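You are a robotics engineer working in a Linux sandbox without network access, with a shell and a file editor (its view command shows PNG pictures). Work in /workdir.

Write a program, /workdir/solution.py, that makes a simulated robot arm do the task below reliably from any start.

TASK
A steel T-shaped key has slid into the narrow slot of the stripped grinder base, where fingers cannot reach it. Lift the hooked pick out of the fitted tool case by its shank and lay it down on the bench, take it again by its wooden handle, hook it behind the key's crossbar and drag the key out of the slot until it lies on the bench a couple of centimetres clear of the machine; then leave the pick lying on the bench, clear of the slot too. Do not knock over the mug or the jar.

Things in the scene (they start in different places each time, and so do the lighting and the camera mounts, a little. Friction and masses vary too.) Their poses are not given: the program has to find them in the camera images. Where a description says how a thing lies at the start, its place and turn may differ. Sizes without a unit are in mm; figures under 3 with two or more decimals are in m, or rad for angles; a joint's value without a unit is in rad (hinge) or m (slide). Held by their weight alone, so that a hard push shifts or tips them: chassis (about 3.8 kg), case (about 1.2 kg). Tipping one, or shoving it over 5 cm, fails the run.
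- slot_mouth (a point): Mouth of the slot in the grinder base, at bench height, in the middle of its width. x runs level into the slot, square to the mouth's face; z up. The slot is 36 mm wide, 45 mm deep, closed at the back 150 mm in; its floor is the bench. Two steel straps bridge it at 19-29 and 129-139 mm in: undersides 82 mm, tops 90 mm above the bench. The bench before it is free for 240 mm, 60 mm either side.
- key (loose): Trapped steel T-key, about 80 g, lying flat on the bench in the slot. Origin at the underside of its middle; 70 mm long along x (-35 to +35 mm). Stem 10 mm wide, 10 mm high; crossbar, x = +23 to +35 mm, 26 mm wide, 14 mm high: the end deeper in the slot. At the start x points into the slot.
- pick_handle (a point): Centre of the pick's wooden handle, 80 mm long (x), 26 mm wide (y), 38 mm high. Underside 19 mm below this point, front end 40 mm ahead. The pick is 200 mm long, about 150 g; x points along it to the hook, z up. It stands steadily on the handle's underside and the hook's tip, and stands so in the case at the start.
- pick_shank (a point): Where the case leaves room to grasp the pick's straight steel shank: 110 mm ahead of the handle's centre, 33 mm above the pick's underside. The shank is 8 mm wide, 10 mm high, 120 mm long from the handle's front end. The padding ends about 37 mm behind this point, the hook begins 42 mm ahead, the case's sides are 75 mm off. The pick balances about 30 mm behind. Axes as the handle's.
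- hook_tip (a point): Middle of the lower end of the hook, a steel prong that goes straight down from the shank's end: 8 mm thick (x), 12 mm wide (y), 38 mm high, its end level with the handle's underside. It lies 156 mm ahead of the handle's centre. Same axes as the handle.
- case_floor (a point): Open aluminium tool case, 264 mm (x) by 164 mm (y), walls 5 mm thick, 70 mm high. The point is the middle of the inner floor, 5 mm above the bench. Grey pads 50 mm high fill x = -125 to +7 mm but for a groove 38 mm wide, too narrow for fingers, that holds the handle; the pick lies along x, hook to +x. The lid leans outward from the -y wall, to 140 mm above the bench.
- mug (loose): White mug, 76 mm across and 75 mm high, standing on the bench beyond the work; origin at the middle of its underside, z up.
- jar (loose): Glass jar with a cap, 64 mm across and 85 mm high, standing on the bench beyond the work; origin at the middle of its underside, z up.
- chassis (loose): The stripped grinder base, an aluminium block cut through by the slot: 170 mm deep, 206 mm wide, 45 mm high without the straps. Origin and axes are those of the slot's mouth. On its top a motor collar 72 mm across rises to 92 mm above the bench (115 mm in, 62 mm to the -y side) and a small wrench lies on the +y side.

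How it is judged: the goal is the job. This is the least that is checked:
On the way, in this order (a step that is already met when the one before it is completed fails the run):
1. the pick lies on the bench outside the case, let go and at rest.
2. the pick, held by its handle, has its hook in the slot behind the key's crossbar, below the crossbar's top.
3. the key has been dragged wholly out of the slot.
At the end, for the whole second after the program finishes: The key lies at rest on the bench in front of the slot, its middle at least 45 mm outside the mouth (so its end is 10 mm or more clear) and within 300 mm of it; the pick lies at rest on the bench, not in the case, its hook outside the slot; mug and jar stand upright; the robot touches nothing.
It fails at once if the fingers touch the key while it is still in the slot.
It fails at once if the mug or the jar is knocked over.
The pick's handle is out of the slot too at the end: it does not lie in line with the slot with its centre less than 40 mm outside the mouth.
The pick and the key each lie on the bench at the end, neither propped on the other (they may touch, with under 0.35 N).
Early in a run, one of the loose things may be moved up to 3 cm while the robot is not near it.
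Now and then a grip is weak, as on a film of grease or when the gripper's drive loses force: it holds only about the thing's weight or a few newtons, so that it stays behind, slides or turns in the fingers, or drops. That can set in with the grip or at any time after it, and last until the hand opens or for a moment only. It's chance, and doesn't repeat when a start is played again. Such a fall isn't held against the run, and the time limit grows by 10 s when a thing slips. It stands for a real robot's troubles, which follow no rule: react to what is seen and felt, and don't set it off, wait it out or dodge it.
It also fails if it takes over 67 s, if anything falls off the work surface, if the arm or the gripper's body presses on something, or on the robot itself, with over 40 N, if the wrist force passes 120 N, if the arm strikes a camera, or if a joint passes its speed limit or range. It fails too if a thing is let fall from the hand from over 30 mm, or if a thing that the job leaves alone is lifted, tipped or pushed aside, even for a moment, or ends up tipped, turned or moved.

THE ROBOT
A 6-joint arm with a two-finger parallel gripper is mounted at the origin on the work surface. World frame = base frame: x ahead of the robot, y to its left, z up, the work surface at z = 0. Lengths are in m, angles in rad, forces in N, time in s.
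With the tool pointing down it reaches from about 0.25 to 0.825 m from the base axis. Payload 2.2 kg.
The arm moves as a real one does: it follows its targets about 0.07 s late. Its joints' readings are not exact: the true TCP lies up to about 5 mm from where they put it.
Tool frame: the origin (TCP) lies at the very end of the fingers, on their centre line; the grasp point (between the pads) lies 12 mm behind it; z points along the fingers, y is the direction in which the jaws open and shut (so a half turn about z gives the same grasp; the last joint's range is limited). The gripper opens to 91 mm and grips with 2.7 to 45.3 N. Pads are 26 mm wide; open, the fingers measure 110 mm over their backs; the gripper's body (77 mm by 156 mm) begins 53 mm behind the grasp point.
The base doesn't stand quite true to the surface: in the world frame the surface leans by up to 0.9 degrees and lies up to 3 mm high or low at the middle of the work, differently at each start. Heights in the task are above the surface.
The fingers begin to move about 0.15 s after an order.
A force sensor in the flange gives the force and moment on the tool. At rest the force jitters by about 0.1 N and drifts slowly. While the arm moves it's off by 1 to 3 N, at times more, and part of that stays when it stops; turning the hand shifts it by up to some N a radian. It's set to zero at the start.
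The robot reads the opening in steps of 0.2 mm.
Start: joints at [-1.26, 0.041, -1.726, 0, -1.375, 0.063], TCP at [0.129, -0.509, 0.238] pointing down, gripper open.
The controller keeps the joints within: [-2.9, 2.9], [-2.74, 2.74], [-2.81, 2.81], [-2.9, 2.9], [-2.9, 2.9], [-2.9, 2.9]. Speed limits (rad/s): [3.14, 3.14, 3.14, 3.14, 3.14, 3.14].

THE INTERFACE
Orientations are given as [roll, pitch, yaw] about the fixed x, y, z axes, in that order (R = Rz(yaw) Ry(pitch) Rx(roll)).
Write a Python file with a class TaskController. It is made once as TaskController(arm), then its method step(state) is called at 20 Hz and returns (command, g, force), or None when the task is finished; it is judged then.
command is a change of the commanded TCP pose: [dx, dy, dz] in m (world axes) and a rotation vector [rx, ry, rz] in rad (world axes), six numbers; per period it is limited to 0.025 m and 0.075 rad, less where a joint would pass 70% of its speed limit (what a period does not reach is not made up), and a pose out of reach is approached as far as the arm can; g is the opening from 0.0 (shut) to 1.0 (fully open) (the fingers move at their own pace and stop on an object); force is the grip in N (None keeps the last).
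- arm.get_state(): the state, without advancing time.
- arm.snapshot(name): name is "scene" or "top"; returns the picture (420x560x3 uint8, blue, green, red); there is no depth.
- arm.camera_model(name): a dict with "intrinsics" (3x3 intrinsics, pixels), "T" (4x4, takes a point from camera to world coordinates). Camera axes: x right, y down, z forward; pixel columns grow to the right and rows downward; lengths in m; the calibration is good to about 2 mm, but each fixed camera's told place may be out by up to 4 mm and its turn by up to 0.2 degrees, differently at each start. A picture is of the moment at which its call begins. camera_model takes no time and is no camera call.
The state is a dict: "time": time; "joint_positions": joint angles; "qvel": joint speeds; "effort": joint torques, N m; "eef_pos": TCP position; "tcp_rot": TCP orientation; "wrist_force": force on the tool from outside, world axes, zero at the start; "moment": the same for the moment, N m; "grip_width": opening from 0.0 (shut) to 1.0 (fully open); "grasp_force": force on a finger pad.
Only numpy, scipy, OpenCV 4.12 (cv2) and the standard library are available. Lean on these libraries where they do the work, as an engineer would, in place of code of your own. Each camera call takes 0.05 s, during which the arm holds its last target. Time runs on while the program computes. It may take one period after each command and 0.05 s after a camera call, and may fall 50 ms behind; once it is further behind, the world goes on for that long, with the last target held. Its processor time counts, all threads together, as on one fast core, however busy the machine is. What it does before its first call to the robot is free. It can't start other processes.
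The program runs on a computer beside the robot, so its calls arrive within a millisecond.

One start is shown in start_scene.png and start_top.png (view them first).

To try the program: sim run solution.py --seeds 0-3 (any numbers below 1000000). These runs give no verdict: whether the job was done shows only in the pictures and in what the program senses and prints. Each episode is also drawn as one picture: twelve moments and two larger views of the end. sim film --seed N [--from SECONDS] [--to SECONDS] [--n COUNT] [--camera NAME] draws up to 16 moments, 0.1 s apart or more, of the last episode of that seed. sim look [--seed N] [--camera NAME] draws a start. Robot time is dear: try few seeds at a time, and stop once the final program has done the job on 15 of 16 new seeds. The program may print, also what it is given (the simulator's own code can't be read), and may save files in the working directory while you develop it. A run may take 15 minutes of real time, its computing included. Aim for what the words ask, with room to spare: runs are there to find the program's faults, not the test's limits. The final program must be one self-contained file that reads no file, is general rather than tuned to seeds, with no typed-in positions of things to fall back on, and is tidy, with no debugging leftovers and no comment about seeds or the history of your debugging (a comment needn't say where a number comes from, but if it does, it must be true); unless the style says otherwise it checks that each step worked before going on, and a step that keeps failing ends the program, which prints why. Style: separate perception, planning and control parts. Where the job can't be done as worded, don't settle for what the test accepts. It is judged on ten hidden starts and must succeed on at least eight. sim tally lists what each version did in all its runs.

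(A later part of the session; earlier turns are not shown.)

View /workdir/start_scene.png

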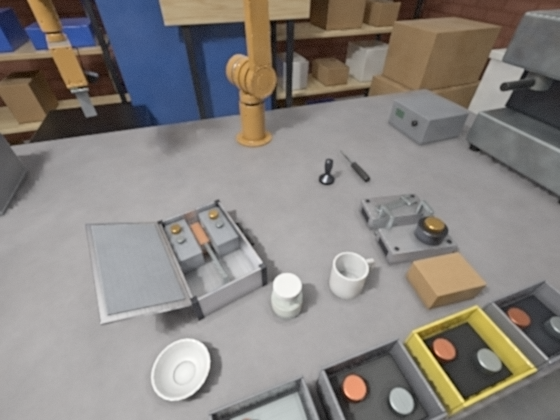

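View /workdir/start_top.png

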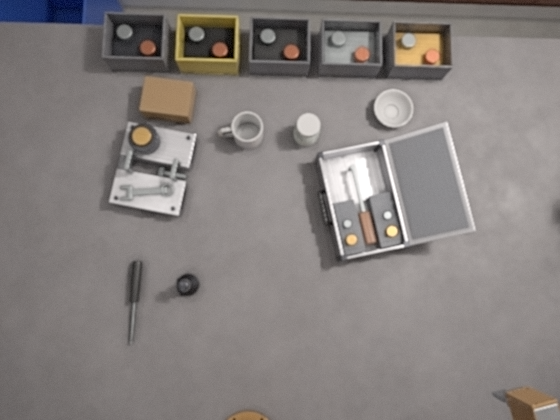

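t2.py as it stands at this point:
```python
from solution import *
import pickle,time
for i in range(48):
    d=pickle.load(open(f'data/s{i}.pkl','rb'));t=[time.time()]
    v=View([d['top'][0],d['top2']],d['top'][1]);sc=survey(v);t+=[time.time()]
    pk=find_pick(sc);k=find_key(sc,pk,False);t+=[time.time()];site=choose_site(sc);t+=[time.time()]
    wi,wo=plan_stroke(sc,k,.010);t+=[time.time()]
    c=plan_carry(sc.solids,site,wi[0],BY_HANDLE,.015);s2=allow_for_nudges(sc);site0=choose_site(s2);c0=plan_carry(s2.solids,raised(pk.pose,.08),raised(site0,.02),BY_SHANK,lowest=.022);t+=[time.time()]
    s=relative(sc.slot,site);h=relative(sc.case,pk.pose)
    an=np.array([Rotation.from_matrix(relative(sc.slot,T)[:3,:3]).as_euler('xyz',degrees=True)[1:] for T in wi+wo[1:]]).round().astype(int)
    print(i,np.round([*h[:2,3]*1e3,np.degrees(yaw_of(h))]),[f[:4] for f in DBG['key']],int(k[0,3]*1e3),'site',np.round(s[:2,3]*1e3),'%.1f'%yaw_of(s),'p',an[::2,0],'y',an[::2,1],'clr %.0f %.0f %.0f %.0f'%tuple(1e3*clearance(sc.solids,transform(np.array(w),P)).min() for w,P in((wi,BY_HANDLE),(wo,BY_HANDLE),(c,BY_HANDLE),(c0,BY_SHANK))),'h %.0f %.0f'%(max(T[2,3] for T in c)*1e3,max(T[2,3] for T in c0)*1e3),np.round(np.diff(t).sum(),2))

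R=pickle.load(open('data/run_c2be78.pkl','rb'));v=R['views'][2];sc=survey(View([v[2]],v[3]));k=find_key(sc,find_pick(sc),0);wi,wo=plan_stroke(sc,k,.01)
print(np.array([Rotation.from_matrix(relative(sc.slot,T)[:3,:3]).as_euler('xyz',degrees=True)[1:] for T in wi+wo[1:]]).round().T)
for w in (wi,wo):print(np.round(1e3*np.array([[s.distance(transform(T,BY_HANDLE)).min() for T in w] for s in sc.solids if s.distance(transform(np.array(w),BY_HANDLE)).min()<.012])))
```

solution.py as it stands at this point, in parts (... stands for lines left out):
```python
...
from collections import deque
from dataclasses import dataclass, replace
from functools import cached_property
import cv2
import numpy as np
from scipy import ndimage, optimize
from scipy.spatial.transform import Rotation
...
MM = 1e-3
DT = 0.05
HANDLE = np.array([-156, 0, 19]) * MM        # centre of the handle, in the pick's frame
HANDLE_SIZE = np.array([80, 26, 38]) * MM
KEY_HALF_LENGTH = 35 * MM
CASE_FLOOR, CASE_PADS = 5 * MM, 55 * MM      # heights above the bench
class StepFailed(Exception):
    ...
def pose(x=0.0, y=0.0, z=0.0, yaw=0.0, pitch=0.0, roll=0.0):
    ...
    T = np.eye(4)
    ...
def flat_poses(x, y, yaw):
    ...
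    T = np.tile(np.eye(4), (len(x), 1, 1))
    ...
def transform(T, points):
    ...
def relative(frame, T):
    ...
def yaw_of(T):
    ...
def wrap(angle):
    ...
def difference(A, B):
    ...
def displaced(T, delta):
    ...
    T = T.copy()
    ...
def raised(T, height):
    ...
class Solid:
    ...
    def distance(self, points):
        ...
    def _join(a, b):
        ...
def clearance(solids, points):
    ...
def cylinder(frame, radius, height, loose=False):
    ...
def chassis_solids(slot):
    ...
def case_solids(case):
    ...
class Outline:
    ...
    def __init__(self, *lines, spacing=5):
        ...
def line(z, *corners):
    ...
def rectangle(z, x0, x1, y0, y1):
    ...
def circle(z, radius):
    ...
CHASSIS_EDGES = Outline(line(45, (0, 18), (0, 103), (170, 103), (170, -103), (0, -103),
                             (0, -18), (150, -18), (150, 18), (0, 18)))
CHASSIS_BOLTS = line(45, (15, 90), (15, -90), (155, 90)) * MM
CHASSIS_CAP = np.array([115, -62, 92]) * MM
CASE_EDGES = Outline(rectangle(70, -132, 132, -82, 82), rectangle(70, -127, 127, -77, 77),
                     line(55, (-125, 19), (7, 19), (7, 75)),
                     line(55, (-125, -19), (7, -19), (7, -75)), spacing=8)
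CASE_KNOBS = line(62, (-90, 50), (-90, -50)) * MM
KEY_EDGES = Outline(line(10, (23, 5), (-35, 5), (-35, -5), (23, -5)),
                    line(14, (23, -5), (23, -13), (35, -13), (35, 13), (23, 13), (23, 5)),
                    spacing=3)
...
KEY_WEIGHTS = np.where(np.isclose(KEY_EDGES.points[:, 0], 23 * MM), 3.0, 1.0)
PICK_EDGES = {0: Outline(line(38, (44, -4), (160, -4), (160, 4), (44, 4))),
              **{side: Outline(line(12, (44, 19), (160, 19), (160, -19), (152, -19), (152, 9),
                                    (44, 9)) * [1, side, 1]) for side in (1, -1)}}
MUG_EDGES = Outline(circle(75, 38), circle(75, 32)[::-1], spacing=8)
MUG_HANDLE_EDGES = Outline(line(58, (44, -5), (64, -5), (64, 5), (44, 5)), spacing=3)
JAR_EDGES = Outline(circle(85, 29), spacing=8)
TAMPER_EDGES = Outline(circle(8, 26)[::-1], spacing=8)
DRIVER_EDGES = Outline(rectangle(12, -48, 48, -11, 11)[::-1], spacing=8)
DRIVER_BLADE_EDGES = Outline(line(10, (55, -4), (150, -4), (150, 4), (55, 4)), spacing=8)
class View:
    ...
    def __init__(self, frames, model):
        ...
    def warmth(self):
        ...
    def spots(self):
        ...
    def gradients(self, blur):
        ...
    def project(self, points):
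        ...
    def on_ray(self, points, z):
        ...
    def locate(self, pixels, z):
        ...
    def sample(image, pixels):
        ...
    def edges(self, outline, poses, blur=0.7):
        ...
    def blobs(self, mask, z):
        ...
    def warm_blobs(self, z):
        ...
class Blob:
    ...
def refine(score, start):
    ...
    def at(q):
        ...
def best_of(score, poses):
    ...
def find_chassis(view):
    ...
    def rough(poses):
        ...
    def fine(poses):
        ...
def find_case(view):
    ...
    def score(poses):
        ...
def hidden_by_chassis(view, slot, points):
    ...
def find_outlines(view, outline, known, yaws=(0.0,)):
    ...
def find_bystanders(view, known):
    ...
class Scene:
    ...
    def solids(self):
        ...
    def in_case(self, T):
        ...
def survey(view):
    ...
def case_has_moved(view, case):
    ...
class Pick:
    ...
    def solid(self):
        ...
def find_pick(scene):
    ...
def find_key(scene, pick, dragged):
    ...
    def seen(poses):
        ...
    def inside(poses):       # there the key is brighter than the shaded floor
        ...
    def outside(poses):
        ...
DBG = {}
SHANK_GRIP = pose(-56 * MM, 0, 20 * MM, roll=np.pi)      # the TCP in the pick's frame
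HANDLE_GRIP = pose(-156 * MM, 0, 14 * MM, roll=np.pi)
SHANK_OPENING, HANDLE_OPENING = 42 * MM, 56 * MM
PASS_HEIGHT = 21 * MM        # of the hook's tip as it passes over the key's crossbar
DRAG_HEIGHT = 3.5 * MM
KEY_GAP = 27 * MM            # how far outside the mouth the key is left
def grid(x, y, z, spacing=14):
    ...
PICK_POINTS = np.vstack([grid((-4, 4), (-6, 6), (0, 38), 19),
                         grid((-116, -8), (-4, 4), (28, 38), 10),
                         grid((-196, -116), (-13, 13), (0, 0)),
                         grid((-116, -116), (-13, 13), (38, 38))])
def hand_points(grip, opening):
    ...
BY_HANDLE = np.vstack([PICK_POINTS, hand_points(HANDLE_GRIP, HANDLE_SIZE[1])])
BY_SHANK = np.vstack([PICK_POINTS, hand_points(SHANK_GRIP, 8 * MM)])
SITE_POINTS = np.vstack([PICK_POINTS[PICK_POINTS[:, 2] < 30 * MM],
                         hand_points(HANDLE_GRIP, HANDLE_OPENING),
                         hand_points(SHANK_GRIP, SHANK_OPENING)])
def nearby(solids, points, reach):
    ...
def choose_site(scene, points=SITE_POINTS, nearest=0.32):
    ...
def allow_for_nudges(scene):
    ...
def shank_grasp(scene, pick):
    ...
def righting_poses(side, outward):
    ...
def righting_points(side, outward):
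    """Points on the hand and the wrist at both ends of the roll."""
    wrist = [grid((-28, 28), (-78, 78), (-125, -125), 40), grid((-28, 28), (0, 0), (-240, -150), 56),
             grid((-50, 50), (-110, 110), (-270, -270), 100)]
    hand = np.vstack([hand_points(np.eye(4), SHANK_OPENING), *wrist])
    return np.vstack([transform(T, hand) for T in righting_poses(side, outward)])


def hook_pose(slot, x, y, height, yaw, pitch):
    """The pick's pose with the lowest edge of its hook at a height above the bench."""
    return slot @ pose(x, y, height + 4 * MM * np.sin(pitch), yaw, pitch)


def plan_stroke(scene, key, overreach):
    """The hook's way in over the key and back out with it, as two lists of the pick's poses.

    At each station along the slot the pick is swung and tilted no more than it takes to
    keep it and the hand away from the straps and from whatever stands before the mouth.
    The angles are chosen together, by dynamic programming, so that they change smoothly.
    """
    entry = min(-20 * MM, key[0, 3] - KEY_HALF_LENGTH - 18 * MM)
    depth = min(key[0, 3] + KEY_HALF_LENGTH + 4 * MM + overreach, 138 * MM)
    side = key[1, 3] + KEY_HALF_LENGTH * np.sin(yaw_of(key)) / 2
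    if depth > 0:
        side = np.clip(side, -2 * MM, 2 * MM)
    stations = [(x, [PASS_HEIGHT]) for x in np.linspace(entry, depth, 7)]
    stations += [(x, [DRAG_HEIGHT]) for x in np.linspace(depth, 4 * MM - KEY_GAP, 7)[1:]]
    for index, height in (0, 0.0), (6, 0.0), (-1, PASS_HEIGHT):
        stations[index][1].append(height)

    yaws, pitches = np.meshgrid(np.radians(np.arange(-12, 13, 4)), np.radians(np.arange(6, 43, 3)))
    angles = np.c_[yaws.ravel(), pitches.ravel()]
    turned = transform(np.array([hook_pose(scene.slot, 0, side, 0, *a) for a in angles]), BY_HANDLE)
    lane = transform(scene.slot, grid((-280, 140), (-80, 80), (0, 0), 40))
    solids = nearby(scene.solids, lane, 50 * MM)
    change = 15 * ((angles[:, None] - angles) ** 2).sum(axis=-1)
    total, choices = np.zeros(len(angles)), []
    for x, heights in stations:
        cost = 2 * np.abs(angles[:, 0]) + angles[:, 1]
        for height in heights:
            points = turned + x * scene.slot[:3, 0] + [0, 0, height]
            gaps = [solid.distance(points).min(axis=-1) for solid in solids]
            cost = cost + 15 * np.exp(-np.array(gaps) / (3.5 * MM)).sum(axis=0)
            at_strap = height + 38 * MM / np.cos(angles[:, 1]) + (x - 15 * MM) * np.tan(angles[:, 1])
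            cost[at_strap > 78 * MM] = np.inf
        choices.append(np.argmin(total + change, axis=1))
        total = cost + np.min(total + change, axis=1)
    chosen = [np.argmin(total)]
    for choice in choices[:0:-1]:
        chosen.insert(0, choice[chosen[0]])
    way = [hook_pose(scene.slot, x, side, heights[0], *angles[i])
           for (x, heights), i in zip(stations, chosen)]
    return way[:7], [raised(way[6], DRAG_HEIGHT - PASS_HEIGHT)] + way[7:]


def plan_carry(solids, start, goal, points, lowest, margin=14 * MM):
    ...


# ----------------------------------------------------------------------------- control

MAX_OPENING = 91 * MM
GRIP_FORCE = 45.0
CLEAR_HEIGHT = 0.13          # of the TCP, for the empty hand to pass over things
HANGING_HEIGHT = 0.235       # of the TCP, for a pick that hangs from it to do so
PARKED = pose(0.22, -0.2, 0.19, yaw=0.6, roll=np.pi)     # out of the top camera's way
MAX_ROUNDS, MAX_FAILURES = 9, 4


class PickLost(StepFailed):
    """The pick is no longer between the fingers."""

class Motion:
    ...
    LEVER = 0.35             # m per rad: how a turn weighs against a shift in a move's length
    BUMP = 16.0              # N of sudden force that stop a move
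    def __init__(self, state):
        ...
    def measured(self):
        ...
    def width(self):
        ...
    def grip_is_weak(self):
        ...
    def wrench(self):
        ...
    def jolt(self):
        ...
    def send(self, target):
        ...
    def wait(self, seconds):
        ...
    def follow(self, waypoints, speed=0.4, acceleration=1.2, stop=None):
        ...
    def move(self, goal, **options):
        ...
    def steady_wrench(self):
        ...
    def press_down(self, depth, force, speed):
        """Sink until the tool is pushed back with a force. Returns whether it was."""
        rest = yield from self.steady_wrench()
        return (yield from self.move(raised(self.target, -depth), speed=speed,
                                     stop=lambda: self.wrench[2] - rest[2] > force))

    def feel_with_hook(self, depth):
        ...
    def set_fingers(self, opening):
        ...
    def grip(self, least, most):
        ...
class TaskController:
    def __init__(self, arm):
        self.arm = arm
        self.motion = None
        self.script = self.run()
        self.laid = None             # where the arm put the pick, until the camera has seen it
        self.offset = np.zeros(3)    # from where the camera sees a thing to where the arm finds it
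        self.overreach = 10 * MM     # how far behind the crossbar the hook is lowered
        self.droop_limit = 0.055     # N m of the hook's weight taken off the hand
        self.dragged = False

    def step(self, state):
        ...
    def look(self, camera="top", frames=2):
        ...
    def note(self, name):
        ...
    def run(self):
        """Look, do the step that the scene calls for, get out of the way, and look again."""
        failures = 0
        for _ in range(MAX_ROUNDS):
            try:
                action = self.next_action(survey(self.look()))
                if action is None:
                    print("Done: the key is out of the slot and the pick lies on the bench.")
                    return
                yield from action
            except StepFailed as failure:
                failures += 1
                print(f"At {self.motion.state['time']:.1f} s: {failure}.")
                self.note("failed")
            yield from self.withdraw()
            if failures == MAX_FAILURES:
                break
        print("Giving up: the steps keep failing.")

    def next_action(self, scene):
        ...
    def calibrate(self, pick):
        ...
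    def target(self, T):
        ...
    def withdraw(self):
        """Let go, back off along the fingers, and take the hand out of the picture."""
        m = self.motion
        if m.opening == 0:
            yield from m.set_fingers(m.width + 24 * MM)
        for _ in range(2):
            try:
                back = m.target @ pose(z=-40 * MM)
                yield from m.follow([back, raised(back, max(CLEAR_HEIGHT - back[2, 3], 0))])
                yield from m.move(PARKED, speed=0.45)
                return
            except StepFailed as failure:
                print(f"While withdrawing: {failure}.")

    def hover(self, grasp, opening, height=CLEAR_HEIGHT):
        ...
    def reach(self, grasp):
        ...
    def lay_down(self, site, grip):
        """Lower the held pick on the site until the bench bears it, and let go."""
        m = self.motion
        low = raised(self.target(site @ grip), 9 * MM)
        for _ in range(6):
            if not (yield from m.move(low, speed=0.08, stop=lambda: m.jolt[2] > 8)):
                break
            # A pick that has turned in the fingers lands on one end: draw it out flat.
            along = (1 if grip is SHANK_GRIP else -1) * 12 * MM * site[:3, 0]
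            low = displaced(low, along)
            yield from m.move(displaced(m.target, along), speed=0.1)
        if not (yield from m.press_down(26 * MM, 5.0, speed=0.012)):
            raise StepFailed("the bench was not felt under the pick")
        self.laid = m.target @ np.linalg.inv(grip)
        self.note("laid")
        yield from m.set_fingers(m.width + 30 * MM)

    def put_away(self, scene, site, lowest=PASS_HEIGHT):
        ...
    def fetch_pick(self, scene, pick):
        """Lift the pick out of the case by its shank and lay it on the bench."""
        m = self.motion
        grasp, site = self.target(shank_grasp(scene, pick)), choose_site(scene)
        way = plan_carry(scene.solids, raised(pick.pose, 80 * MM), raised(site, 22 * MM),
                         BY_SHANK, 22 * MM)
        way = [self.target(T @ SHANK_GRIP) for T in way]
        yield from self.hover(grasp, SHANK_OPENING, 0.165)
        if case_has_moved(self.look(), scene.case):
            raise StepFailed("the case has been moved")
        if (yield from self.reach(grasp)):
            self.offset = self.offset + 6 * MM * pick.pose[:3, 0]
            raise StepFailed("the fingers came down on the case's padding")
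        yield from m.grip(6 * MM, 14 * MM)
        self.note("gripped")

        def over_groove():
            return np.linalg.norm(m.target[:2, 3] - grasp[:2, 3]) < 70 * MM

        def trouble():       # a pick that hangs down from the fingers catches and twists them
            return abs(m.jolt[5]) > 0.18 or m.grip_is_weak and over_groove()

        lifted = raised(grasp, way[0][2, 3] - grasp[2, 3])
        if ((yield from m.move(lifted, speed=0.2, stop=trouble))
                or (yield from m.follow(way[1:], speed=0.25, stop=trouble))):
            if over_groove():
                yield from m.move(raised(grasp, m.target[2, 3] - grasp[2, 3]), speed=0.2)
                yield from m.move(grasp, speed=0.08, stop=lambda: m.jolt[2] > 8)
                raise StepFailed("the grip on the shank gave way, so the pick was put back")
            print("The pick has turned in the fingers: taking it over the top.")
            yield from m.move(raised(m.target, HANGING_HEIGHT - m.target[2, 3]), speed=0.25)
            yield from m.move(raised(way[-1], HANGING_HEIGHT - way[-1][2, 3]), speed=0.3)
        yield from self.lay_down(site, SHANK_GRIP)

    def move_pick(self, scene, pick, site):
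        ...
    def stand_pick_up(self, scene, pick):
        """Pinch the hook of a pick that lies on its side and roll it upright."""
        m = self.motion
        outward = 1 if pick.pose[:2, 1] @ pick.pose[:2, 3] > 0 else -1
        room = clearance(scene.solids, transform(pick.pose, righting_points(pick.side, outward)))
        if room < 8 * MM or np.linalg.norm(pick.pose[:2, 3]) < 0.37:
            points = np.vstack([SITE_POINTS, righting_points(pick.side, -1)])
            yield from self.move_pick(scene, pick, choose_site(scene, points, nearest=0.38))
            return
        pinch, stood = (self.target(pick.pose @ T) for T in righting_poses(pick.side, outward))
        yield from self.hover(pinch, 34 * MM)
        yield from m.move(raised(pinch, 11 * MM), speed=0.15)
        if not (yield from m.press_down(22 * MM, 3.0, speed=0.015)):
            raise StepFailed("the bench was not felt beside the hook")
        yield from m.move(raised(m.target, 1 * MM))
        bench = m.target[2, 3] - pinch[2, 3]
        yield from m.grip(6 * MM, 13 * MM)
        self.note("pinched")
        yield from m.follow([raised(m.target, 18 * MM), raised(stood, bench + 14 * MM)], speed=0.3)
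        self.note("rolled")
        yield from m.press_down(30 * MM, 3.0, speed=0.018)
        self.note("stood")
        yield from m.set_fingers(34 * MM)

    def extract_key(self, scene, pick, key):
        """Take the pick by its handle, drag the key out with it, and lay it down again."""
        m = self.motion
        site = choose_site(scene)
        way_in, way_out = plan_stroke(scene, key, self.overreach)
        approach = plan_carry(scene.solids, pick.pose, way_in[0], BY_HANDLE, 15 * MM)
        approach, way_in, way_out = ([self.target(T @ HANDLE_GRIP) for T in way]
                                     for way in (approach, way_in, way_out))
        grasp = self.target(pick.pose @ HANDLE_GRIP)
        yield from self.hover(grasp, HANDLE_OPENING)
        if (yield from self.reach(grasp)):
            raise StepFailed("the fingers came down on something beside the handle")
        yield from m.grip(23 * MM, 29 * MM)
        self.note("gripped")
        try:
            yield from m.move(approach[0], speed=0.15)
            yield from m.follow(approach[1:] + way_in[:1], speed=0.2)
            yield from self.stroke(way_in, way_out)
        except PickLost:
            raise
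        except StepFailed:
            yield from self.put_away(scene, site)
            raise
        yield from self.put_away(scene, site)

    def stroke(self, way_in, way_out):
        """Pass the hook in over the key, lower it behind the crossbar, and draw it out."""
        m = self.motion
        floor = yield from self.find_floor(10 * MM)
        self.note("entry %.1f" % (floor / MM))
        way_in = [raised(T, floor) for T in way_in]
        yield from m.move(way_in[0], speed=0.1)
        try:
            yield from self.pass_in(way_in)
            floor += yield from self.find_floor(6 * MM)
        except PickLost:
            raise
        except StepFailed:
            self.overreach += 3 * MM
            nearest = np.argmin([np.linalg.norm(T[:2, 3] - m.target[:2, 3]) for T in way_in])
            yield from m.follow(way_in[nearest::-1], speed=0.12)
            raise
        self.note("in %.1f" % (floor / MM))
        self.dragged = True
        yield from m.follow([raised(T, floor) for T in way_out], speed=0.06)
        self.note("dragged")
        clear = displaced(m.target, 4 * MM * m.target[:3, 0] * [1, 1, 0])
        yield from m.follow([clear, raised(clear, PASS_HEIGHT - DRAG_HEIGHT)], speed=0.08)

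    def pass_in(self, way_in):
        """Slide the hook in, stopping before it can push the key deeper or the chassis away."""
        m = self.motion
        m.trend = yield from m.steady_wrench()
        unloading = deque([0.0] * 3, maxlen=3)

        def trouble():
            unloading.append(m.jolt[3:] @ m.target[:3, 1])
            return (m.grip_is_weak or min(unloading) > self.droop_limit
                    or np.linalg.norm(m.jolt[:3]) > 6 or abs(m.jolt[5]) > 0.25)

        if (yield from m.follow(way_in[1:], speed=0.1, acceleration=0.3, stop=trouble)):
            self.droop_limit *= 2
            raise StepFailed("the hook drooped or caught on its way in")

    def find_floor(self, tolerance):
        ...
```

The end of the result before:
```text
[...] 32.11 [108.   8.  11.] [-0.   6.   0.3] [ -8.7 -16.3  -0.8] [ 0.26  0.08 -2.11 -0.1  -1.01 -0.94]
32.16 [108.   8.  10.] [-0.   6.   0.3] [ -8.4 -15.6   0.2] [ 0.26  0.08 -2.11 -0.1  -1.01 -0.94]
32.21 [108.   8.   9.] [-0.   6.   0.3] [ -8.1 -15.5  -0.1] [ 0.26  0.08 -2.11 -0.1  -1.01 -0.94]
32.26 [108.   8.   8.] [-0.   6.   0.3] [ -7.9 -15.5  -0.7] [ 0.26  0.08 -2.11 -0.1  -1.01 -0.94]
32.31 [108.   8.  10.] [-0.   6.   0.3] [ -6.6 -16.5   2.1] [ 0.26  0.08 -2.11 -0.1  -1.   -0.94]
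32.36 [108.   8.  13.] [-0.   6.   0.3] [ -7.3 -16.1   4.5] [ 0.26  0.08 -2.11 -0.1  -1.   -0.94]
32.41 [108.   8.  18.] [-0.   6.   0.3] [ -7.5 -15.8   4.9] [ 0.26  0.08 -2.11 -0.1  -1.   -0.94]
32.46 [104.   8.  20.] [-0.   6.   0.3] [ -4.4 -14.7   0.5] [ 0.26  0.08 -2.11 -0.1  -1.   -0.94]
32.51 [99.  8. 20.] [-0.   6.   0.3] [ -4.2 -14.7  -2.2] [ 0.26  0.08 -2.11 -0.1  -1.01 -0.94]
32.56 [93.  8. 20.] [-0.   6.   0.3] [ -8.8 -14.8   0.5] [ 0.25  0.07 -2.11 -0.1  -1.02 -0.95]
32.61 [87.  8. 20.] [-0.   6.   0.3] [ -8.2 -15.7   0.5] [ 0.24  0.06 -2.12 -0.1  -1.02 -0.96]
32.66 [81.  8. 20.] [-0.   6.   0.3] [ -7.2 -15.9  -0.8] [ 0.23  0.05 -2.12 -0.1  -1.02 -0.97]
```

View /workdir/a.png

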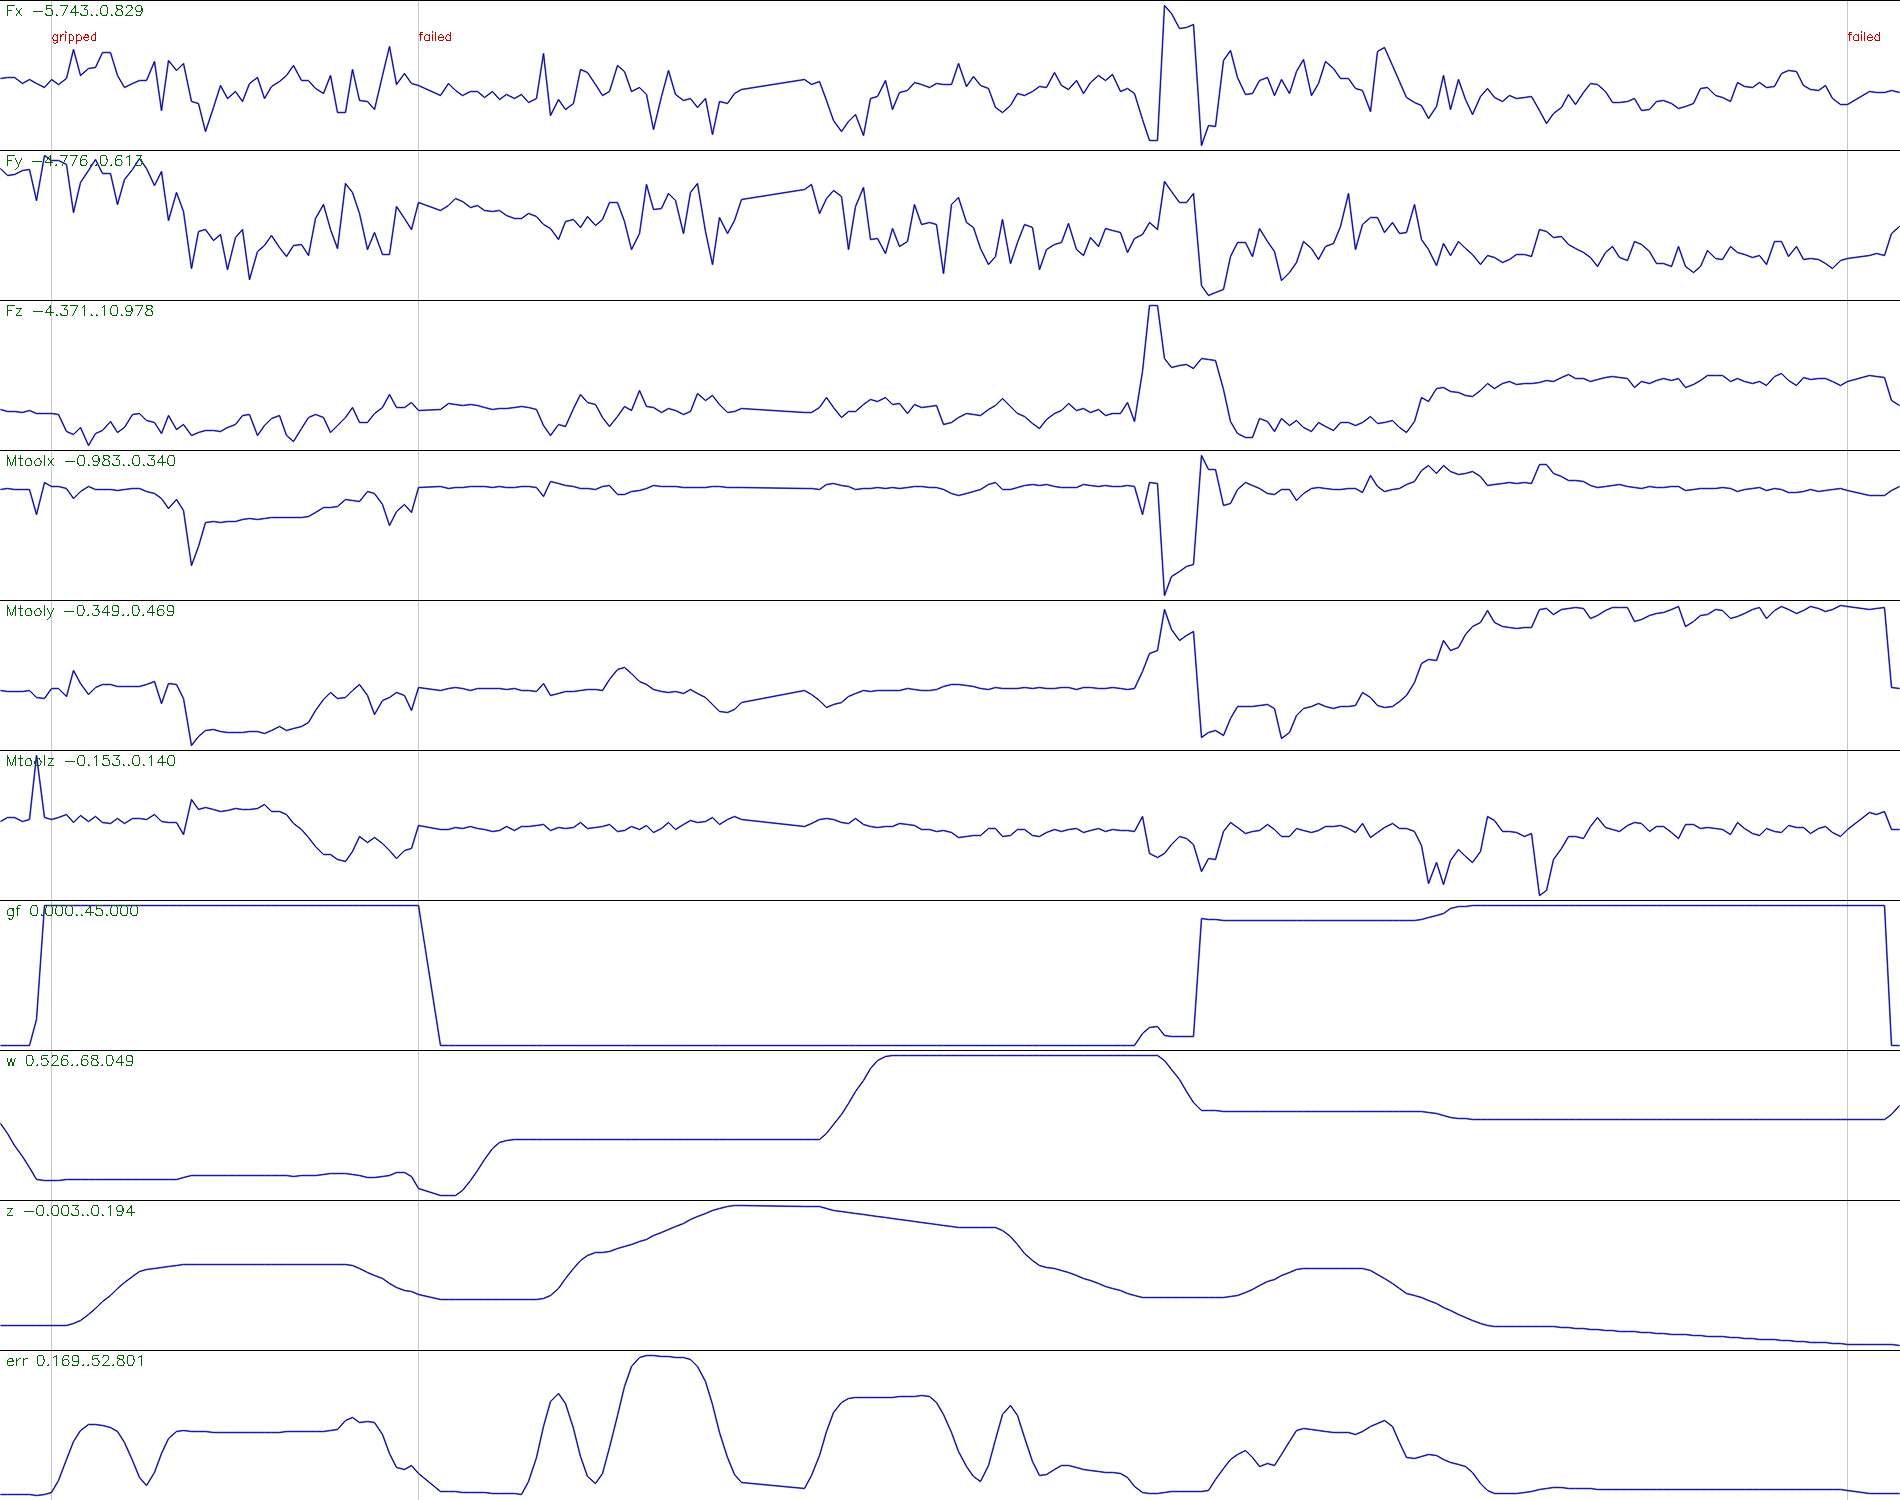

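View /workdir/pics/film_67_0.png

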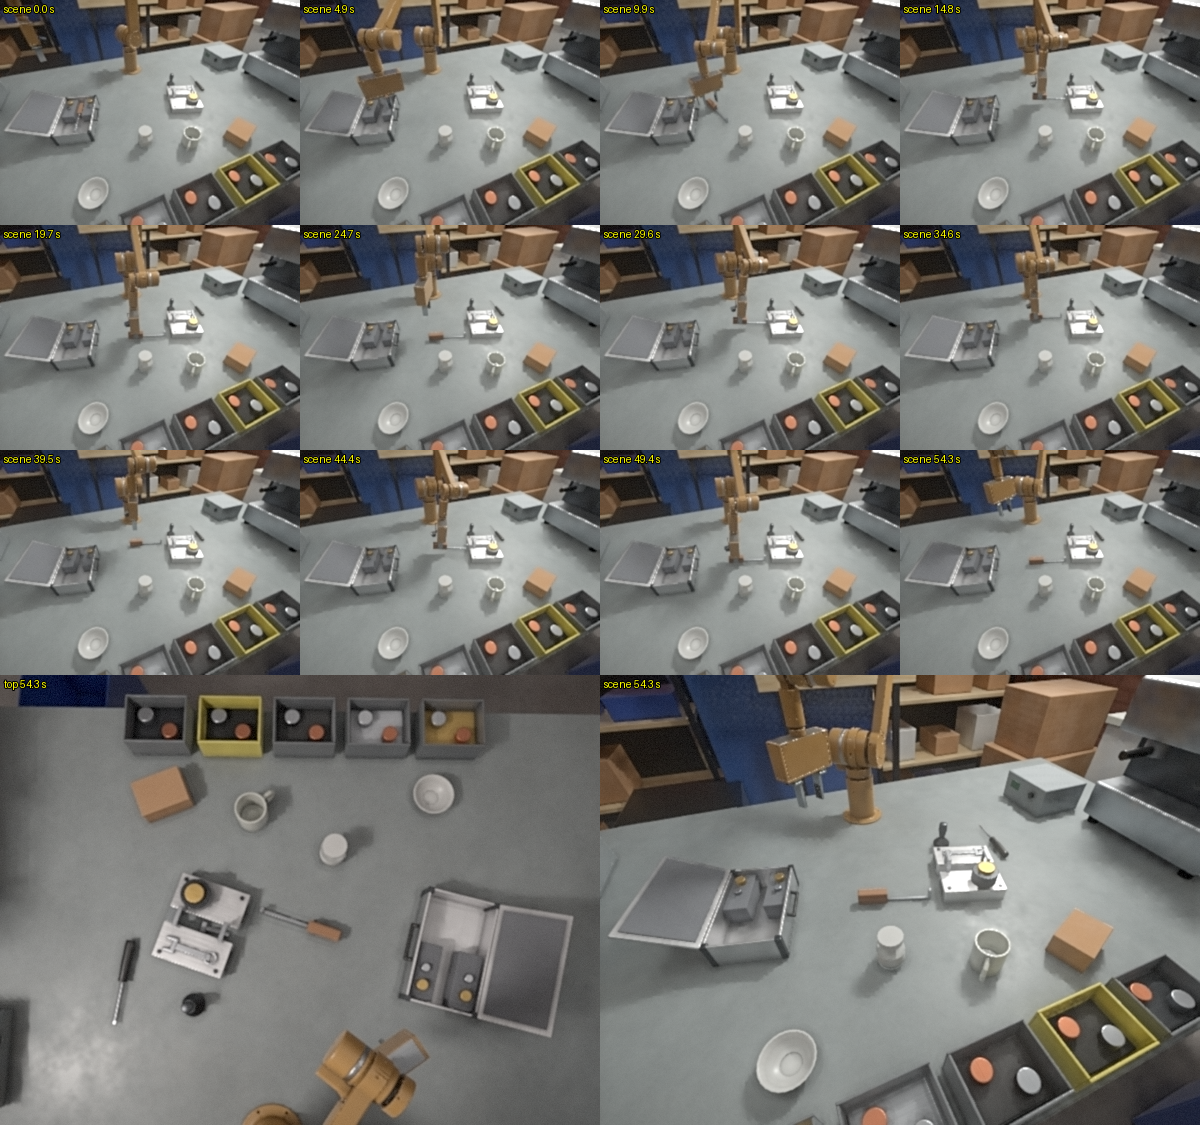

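```bash
cd /workdir; python3 - <<'E'
s=open('p2.py').read()
def rep(a,b):
    global s
    assert s.count(a)==1,(s.count(a),a); s=s.replace(a,b)
rep('''        """Sink until the tool is pushed back with a force. Returns whether it was."""
        rest = yield from self.steady_wrench()
        return (yield from self.move(raised(self.target, -depth), speed=speed,
                                     stop=lambda: self.wrench[2] - rest[2] > force))
''','''        """Sink until pushed back with a force, then ease off to it. Returns whether it was."""
        rest = yield from self.steady_wrench()

        def pressing():
            return self.wrench[2] - rest[2] > force

        if not (yield from self.move(raised(self.target, -depth), speed=speed, stop=pressing)):
            return False
        yield from self.move(raised(self.target, 2 * MM), speed=0.004, stop=lambda: not pressing())
        return True
''')
rep("m.press_down(26 * MM, 5.0, speed=0.012)","m.press_down(32 * MM, 5.0, speed=0.012)")
rep("        yield from m.move(raised(m.target, 1 * MM))\n        bench","        yield from m.move(raised(m.target, 0.7 * MM))\n        bench")
rep('''    side = key[1, 3] + KEY_HALF_LENGTH * np.sin(yaw_of(key)) / 2
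    if depth > 0:
        side = np.clip(side, -2 * MM, 2 * MM)
''','''    side = key[1, 3] if depth < 0 else 0.0
''')
rep("        self.overreach = 10 * MM     # how far behind the crossbar the hook is lowered\n","        self.overreaches = deque(OVERREACHES)\n        self.rest_poses = deque([PARKED])\n")
rep("key, self.overreach)","key, self.overreaches[0])")
rep("            self.overreach += 3 * MM\n","            self.overreaches.rotate(-1)\n")
rep("HANGING_HEIGHT = 0.235       # of the TCP, for a pick that hangs from it to do so\n","OVERREACHES = (6 * MM, 10 * MM, 4 * MM)      # room between hook and crossbar, try by try\n")
a=s.index("        def over_groove():");b=s.index("        yield from self.lay_down(site, SHANK_GRIP)")
s=s[:a]+'''        def trouble():       # a pick that sags in the fingers would drag the case along
            handle_end = m.target @ pose(-0.13)
            return (scene.in_case(m.target) or scene.in_case(handle_end)) and (
                m.grip_is_weak or m.width > m.held_width + MM
                or np.hypot(*m.jolt[3:5]) > 0.25 or abs(m.jolt[5]) > 0.15)

        m.trend = m.wrench
        lifted = raised(grasp, way[0][2, 3] - grasp[2, 3])
        if ((yield from m.move(lifted, speed=0.2, stop=lambda: m.grip_is_weak))
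                or (yield from m.follow(way[1:], speed=0.22, acceleration=0.5, stop=trouble))):
            yield from m.move(raised(grasp, m.target[2, 3] - grasp[2, 3]), speed=0.2)
            yield from m.move(grasp, speed=0.08, stop=lambda: m.jolt[2] > 8)
            raise StepFailed("the grip on the shank gave way, so the pick was put back")
'''+s[b:]
rep('''        unloading = deque([0.0] * 3, maxlen=3)

        def trouble():
            unloading.append(m.jolt[3:] @ m.target[:3, 1])
            return (m.grip_is_weak or min(unloading) > self.droop_limit
                    or np.linalg.norm(m.jolt[:3]) > 6 or abs(m.jolt[5]) > 0.25)
''','''        history = deque(maxlen=9)

        def drooped():       # told by the moment, which also shifts whenever the hand turns
            history.append((m.target, m.wrench[3:] @ m.target[:3, 1]))
            poses, moments = zip(*history)
            return (len(history) == history.maxlen
                    and np.linalg.norm(difference(poses[0], poses[-1])[3:]) < 0.002
                    and min(moments[-3:]) - np.median(moments[:5]) > self.droop_limit)

        def trouble():
            return (drooped() or m.grip_is_weak
                    or np.linalg.norm(m.jolt[:3]) > 6 or abs(m.jolt[5]) > 0.25)
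''')
rep("self.droop_limit = 0.055 ","self.droop_limit = 0.065 ")
rep('''        outward = 1 if pick.pose[:2, 1] @ pick.pose[:2, 3] > 0 else -1
        room = clearance(scene.solids, transform(pick.pose, righting_points(pick.side, outward)))
        if room < 8 * MM or np.linalg.norm(pick.pose[:2, 3]) < 0.37:
            points = np.vstack([SITE_POINTS, righting_points(pick.side, -1)])
            yield from self.move_pick(scene, pick, choose_site(scene, points, nearest=0.38))
            return
        pinch, stood = (self.target(pick.pose @ T) for T in righting_poses(pick.side, outward))
''','''        poses = plan_righting(scene, pick)
        if poses is None:
            points = np.vstack([SITE_POINTS, righting_points(pick.side, -1)])
            yield from self.move_pick(scene, pick, choose_site(scene, points, nearest=0.38))
            return
        pinch, stood = map(self.target, poses)
''')
rep('''def hook_pose(''','''def plan_righting(scene, pick):
    """The TCP's two poses to stand a fallen pick up where it is, or None if there is no room."""
    reach = np.linalg.norm(pick.pose[:2, 3])
    for outward in -1, 1:
        points = transform(pick.pose, righting_points(pick.side, outward))
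        if (reach > 0.365 and outward * pick.pose[:2, 1] @ pick.pose[:2, 3] > -0.35 * reach
                and clearance(scene.solids, points) > 6 * MM):
            return [pick.pose @ T for T in righting_poses(pick.side, outward)]
    return None


def hook_pose(''')
rep('''        failures = 0
        for _ in range(MAX_ROUNDS):
            try:
                action = self.next_action(survey(self.look()))
''','''        self.rest_poses.append(self.motion.target)
        failures = 0
        for _ in range(MAX_ROUNDS):
            action = None
            try:
                action = self.next_action(survey(self.look()))
''')
rep('''                self.note("failed")
''','''                self.note("failed")
                if action is None:       # the arm may be hiding what was looked for
                    self.rest_poses.rotate()
''')
rep("m.move(PARKED, speed=0.45)","m.move(self.rest_poses[0], speed=0.45)")
open('p2.py','w').write(s)
E
cat p1.py p2.py > solution.py
cat > t5.py <<'E'
from solution import *
import pickle
for i in range(48):
    d=pickle.load(open(f'data/s{i}.pkl','rb'));sc=survey(View([d['top'][0],d['top2']],d['top'][1]));o=[]
    for side in(1,-1):
        try:
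            s=choose_site(sc,np.vstack([SITE_POINTS,righting_points(side,-1)]),.38);o.append('ok' if plan_righting(sc,Pick(s,side)) else 'MISMATCH')
        except StepFailed:o.append('NONE')
        o.append(int(plan_righting(sc,Pick(choose_site(sc),side)) is not None))
    print(i,*o,end=' | ')
E
OMP_NUM_THREADS=1 python3 t5.py
cat > wall.py <<'E'

_Log = TaskController
class TaskController(_Log):
    def pass_in(s, way_in):
        m=s.motion
        yield from m.follow(way_in[1:3],speed=.1)
        T=m.target;r=[]
        for sg in(1,-1):
            rest=yield from m.steady_wrench()
            yield from m.move(displaced(T,-sg*.022*T[:3,1]),speed=.012,stop=lambda:abs(m.wrench[5]-rest[5])>.1)
            r.append(-(m.target[:3,3]-T[:3,3])@T[:3,1]*1e3)
            yield from m.move(T)
        print('WALLS',np.round(r,1),'centre',np.mean(r),'offset',np.linalg.norm(s.offset)*1e3)
        yield None
E
cat solution.py tail.py wall.py > devw.py; sim run devw.py --seeds 0,3,9,11 | grep -E "seed|calib|WALLS|laid|At "
```

```text
0 ok 0 ok 0 | 1 ok 0 ok 0 | 2 ok 0 ok 0 | 3 NONE 0 ok 0 | 4 ok 0 ok 0 | 5 ok 0 ok 0 | 6 NONE 0 ok 0 | 7 ok 0 ok 1 | 8 NONE 0 NONE 0 | 9 ok 0 ok 0 | 10 ok 0 ok 0 | 11 ok 0 ok 0 | 12 ok 0 ok 0 | 13 ok 0 ok 0 | 14 ok 0 ok 0 | 15 ok 0 ok 0 | 16 ok 0 ok 0 | 17 ok 0 ok 0 | 18 ok 0 ok 0 | 19 ok 0 ok 0 | 20 ok 0 ok 0 | 21 ok 0 ok 0 | 22 ok 0 ok 0 | 23 ok 0 ok 0 | 24 ok 0 ok 0 | 25 ok 0 ok 0 | 26 NONE 0 NONE 0 | 27 NONE 0 NONE 0 | 28 ok 0 ok 0 | 29 NONE 0 ok 0 | 30 ok 0 ok 0 | 31 ok 0 ok 0 | 32 ok 0 ok 0 | 33 ok 0 ok 0 | 34 ok 0 ok 0 | 35 ok 0 ok 0 | 36 ok 0 ok 0 | 37 ok 0 ok 0 | 38 ok 0 ok 0 | 39 ok 0 ok 0 | 40 NONE 0 NONE 0 | 41 ok 0 ok 0 | 42 NONE 0 NONE 0 | 43 ok 0 ok 0 | 44 NONE 0 ok 0 | 45 ok 0 ok 0 | 46 ok 0 ok 0 | 47 ok 0 ok 0 | seed 0: ran (22.95 s, 0.85 s of it while the program computed)
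    9.04 laid w 7.7 [ -9.379 -17.093   7.973  -0.334   0.409   0.214]
    calib [ 0.  -5.3 -4.5] 0.9
    WALLS [ 11.3 -13.1] centre -0.891891891891853 offset 5.316374976545595
seed 3: ran (32.54 s, 1.34 s of it while the program computed)
    8.97 laid w 7.7 [-5.618 -1.068 10.625  0.069  0.494 -0.03 ]
    calib [-2.8 -3.  -3.3] 0.0
    18.86 laid w 25.6 [-5.117 -2.183 15.587  0.591  0.139  0.055]
    At 19.6 s: the hook touched down 18 mm too high.
    calib [ 1.3 -2.7 -3.3] 0.1
    WALLS [ 12.5 -11.9] centre 0.2972972972973684 offset 2.666710347472036
seed 9: ran (23.85 s, 0.75 s of it while the program computed)
    9.61 laid w 7.7 [-8.069  1.463  7.09   0.175  0.202 -0.095]
    calib [-2.9 -8.7  0.3] 0.9
    WALLS [ 10.7 -13.1] centre -1.1891891891891673 offset 8.727268826769906
seed 11: ran (23.93 s, 0.73 s of it while the program computed)
    9.92 laid w 7.7 [ 0.052  4.324 12.866 -0.299  0.428 -0.066]
    calib [2.5 0.7 1.4] 1.1
    WALLS [ 11.3 -11.9] centre -0.2972972972972885 offset 0.652917102781415
seed 0 drawn, picture: /workdir/pics/film_71_0.png
seed 3 drawn, picture: /workdir/pics/film_71_3.png
seed 9 drawn, picture: /workdir/pics/film_71_9.png
seed 11 drawn, picture: /workdir/pics/film_71_11.png
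```

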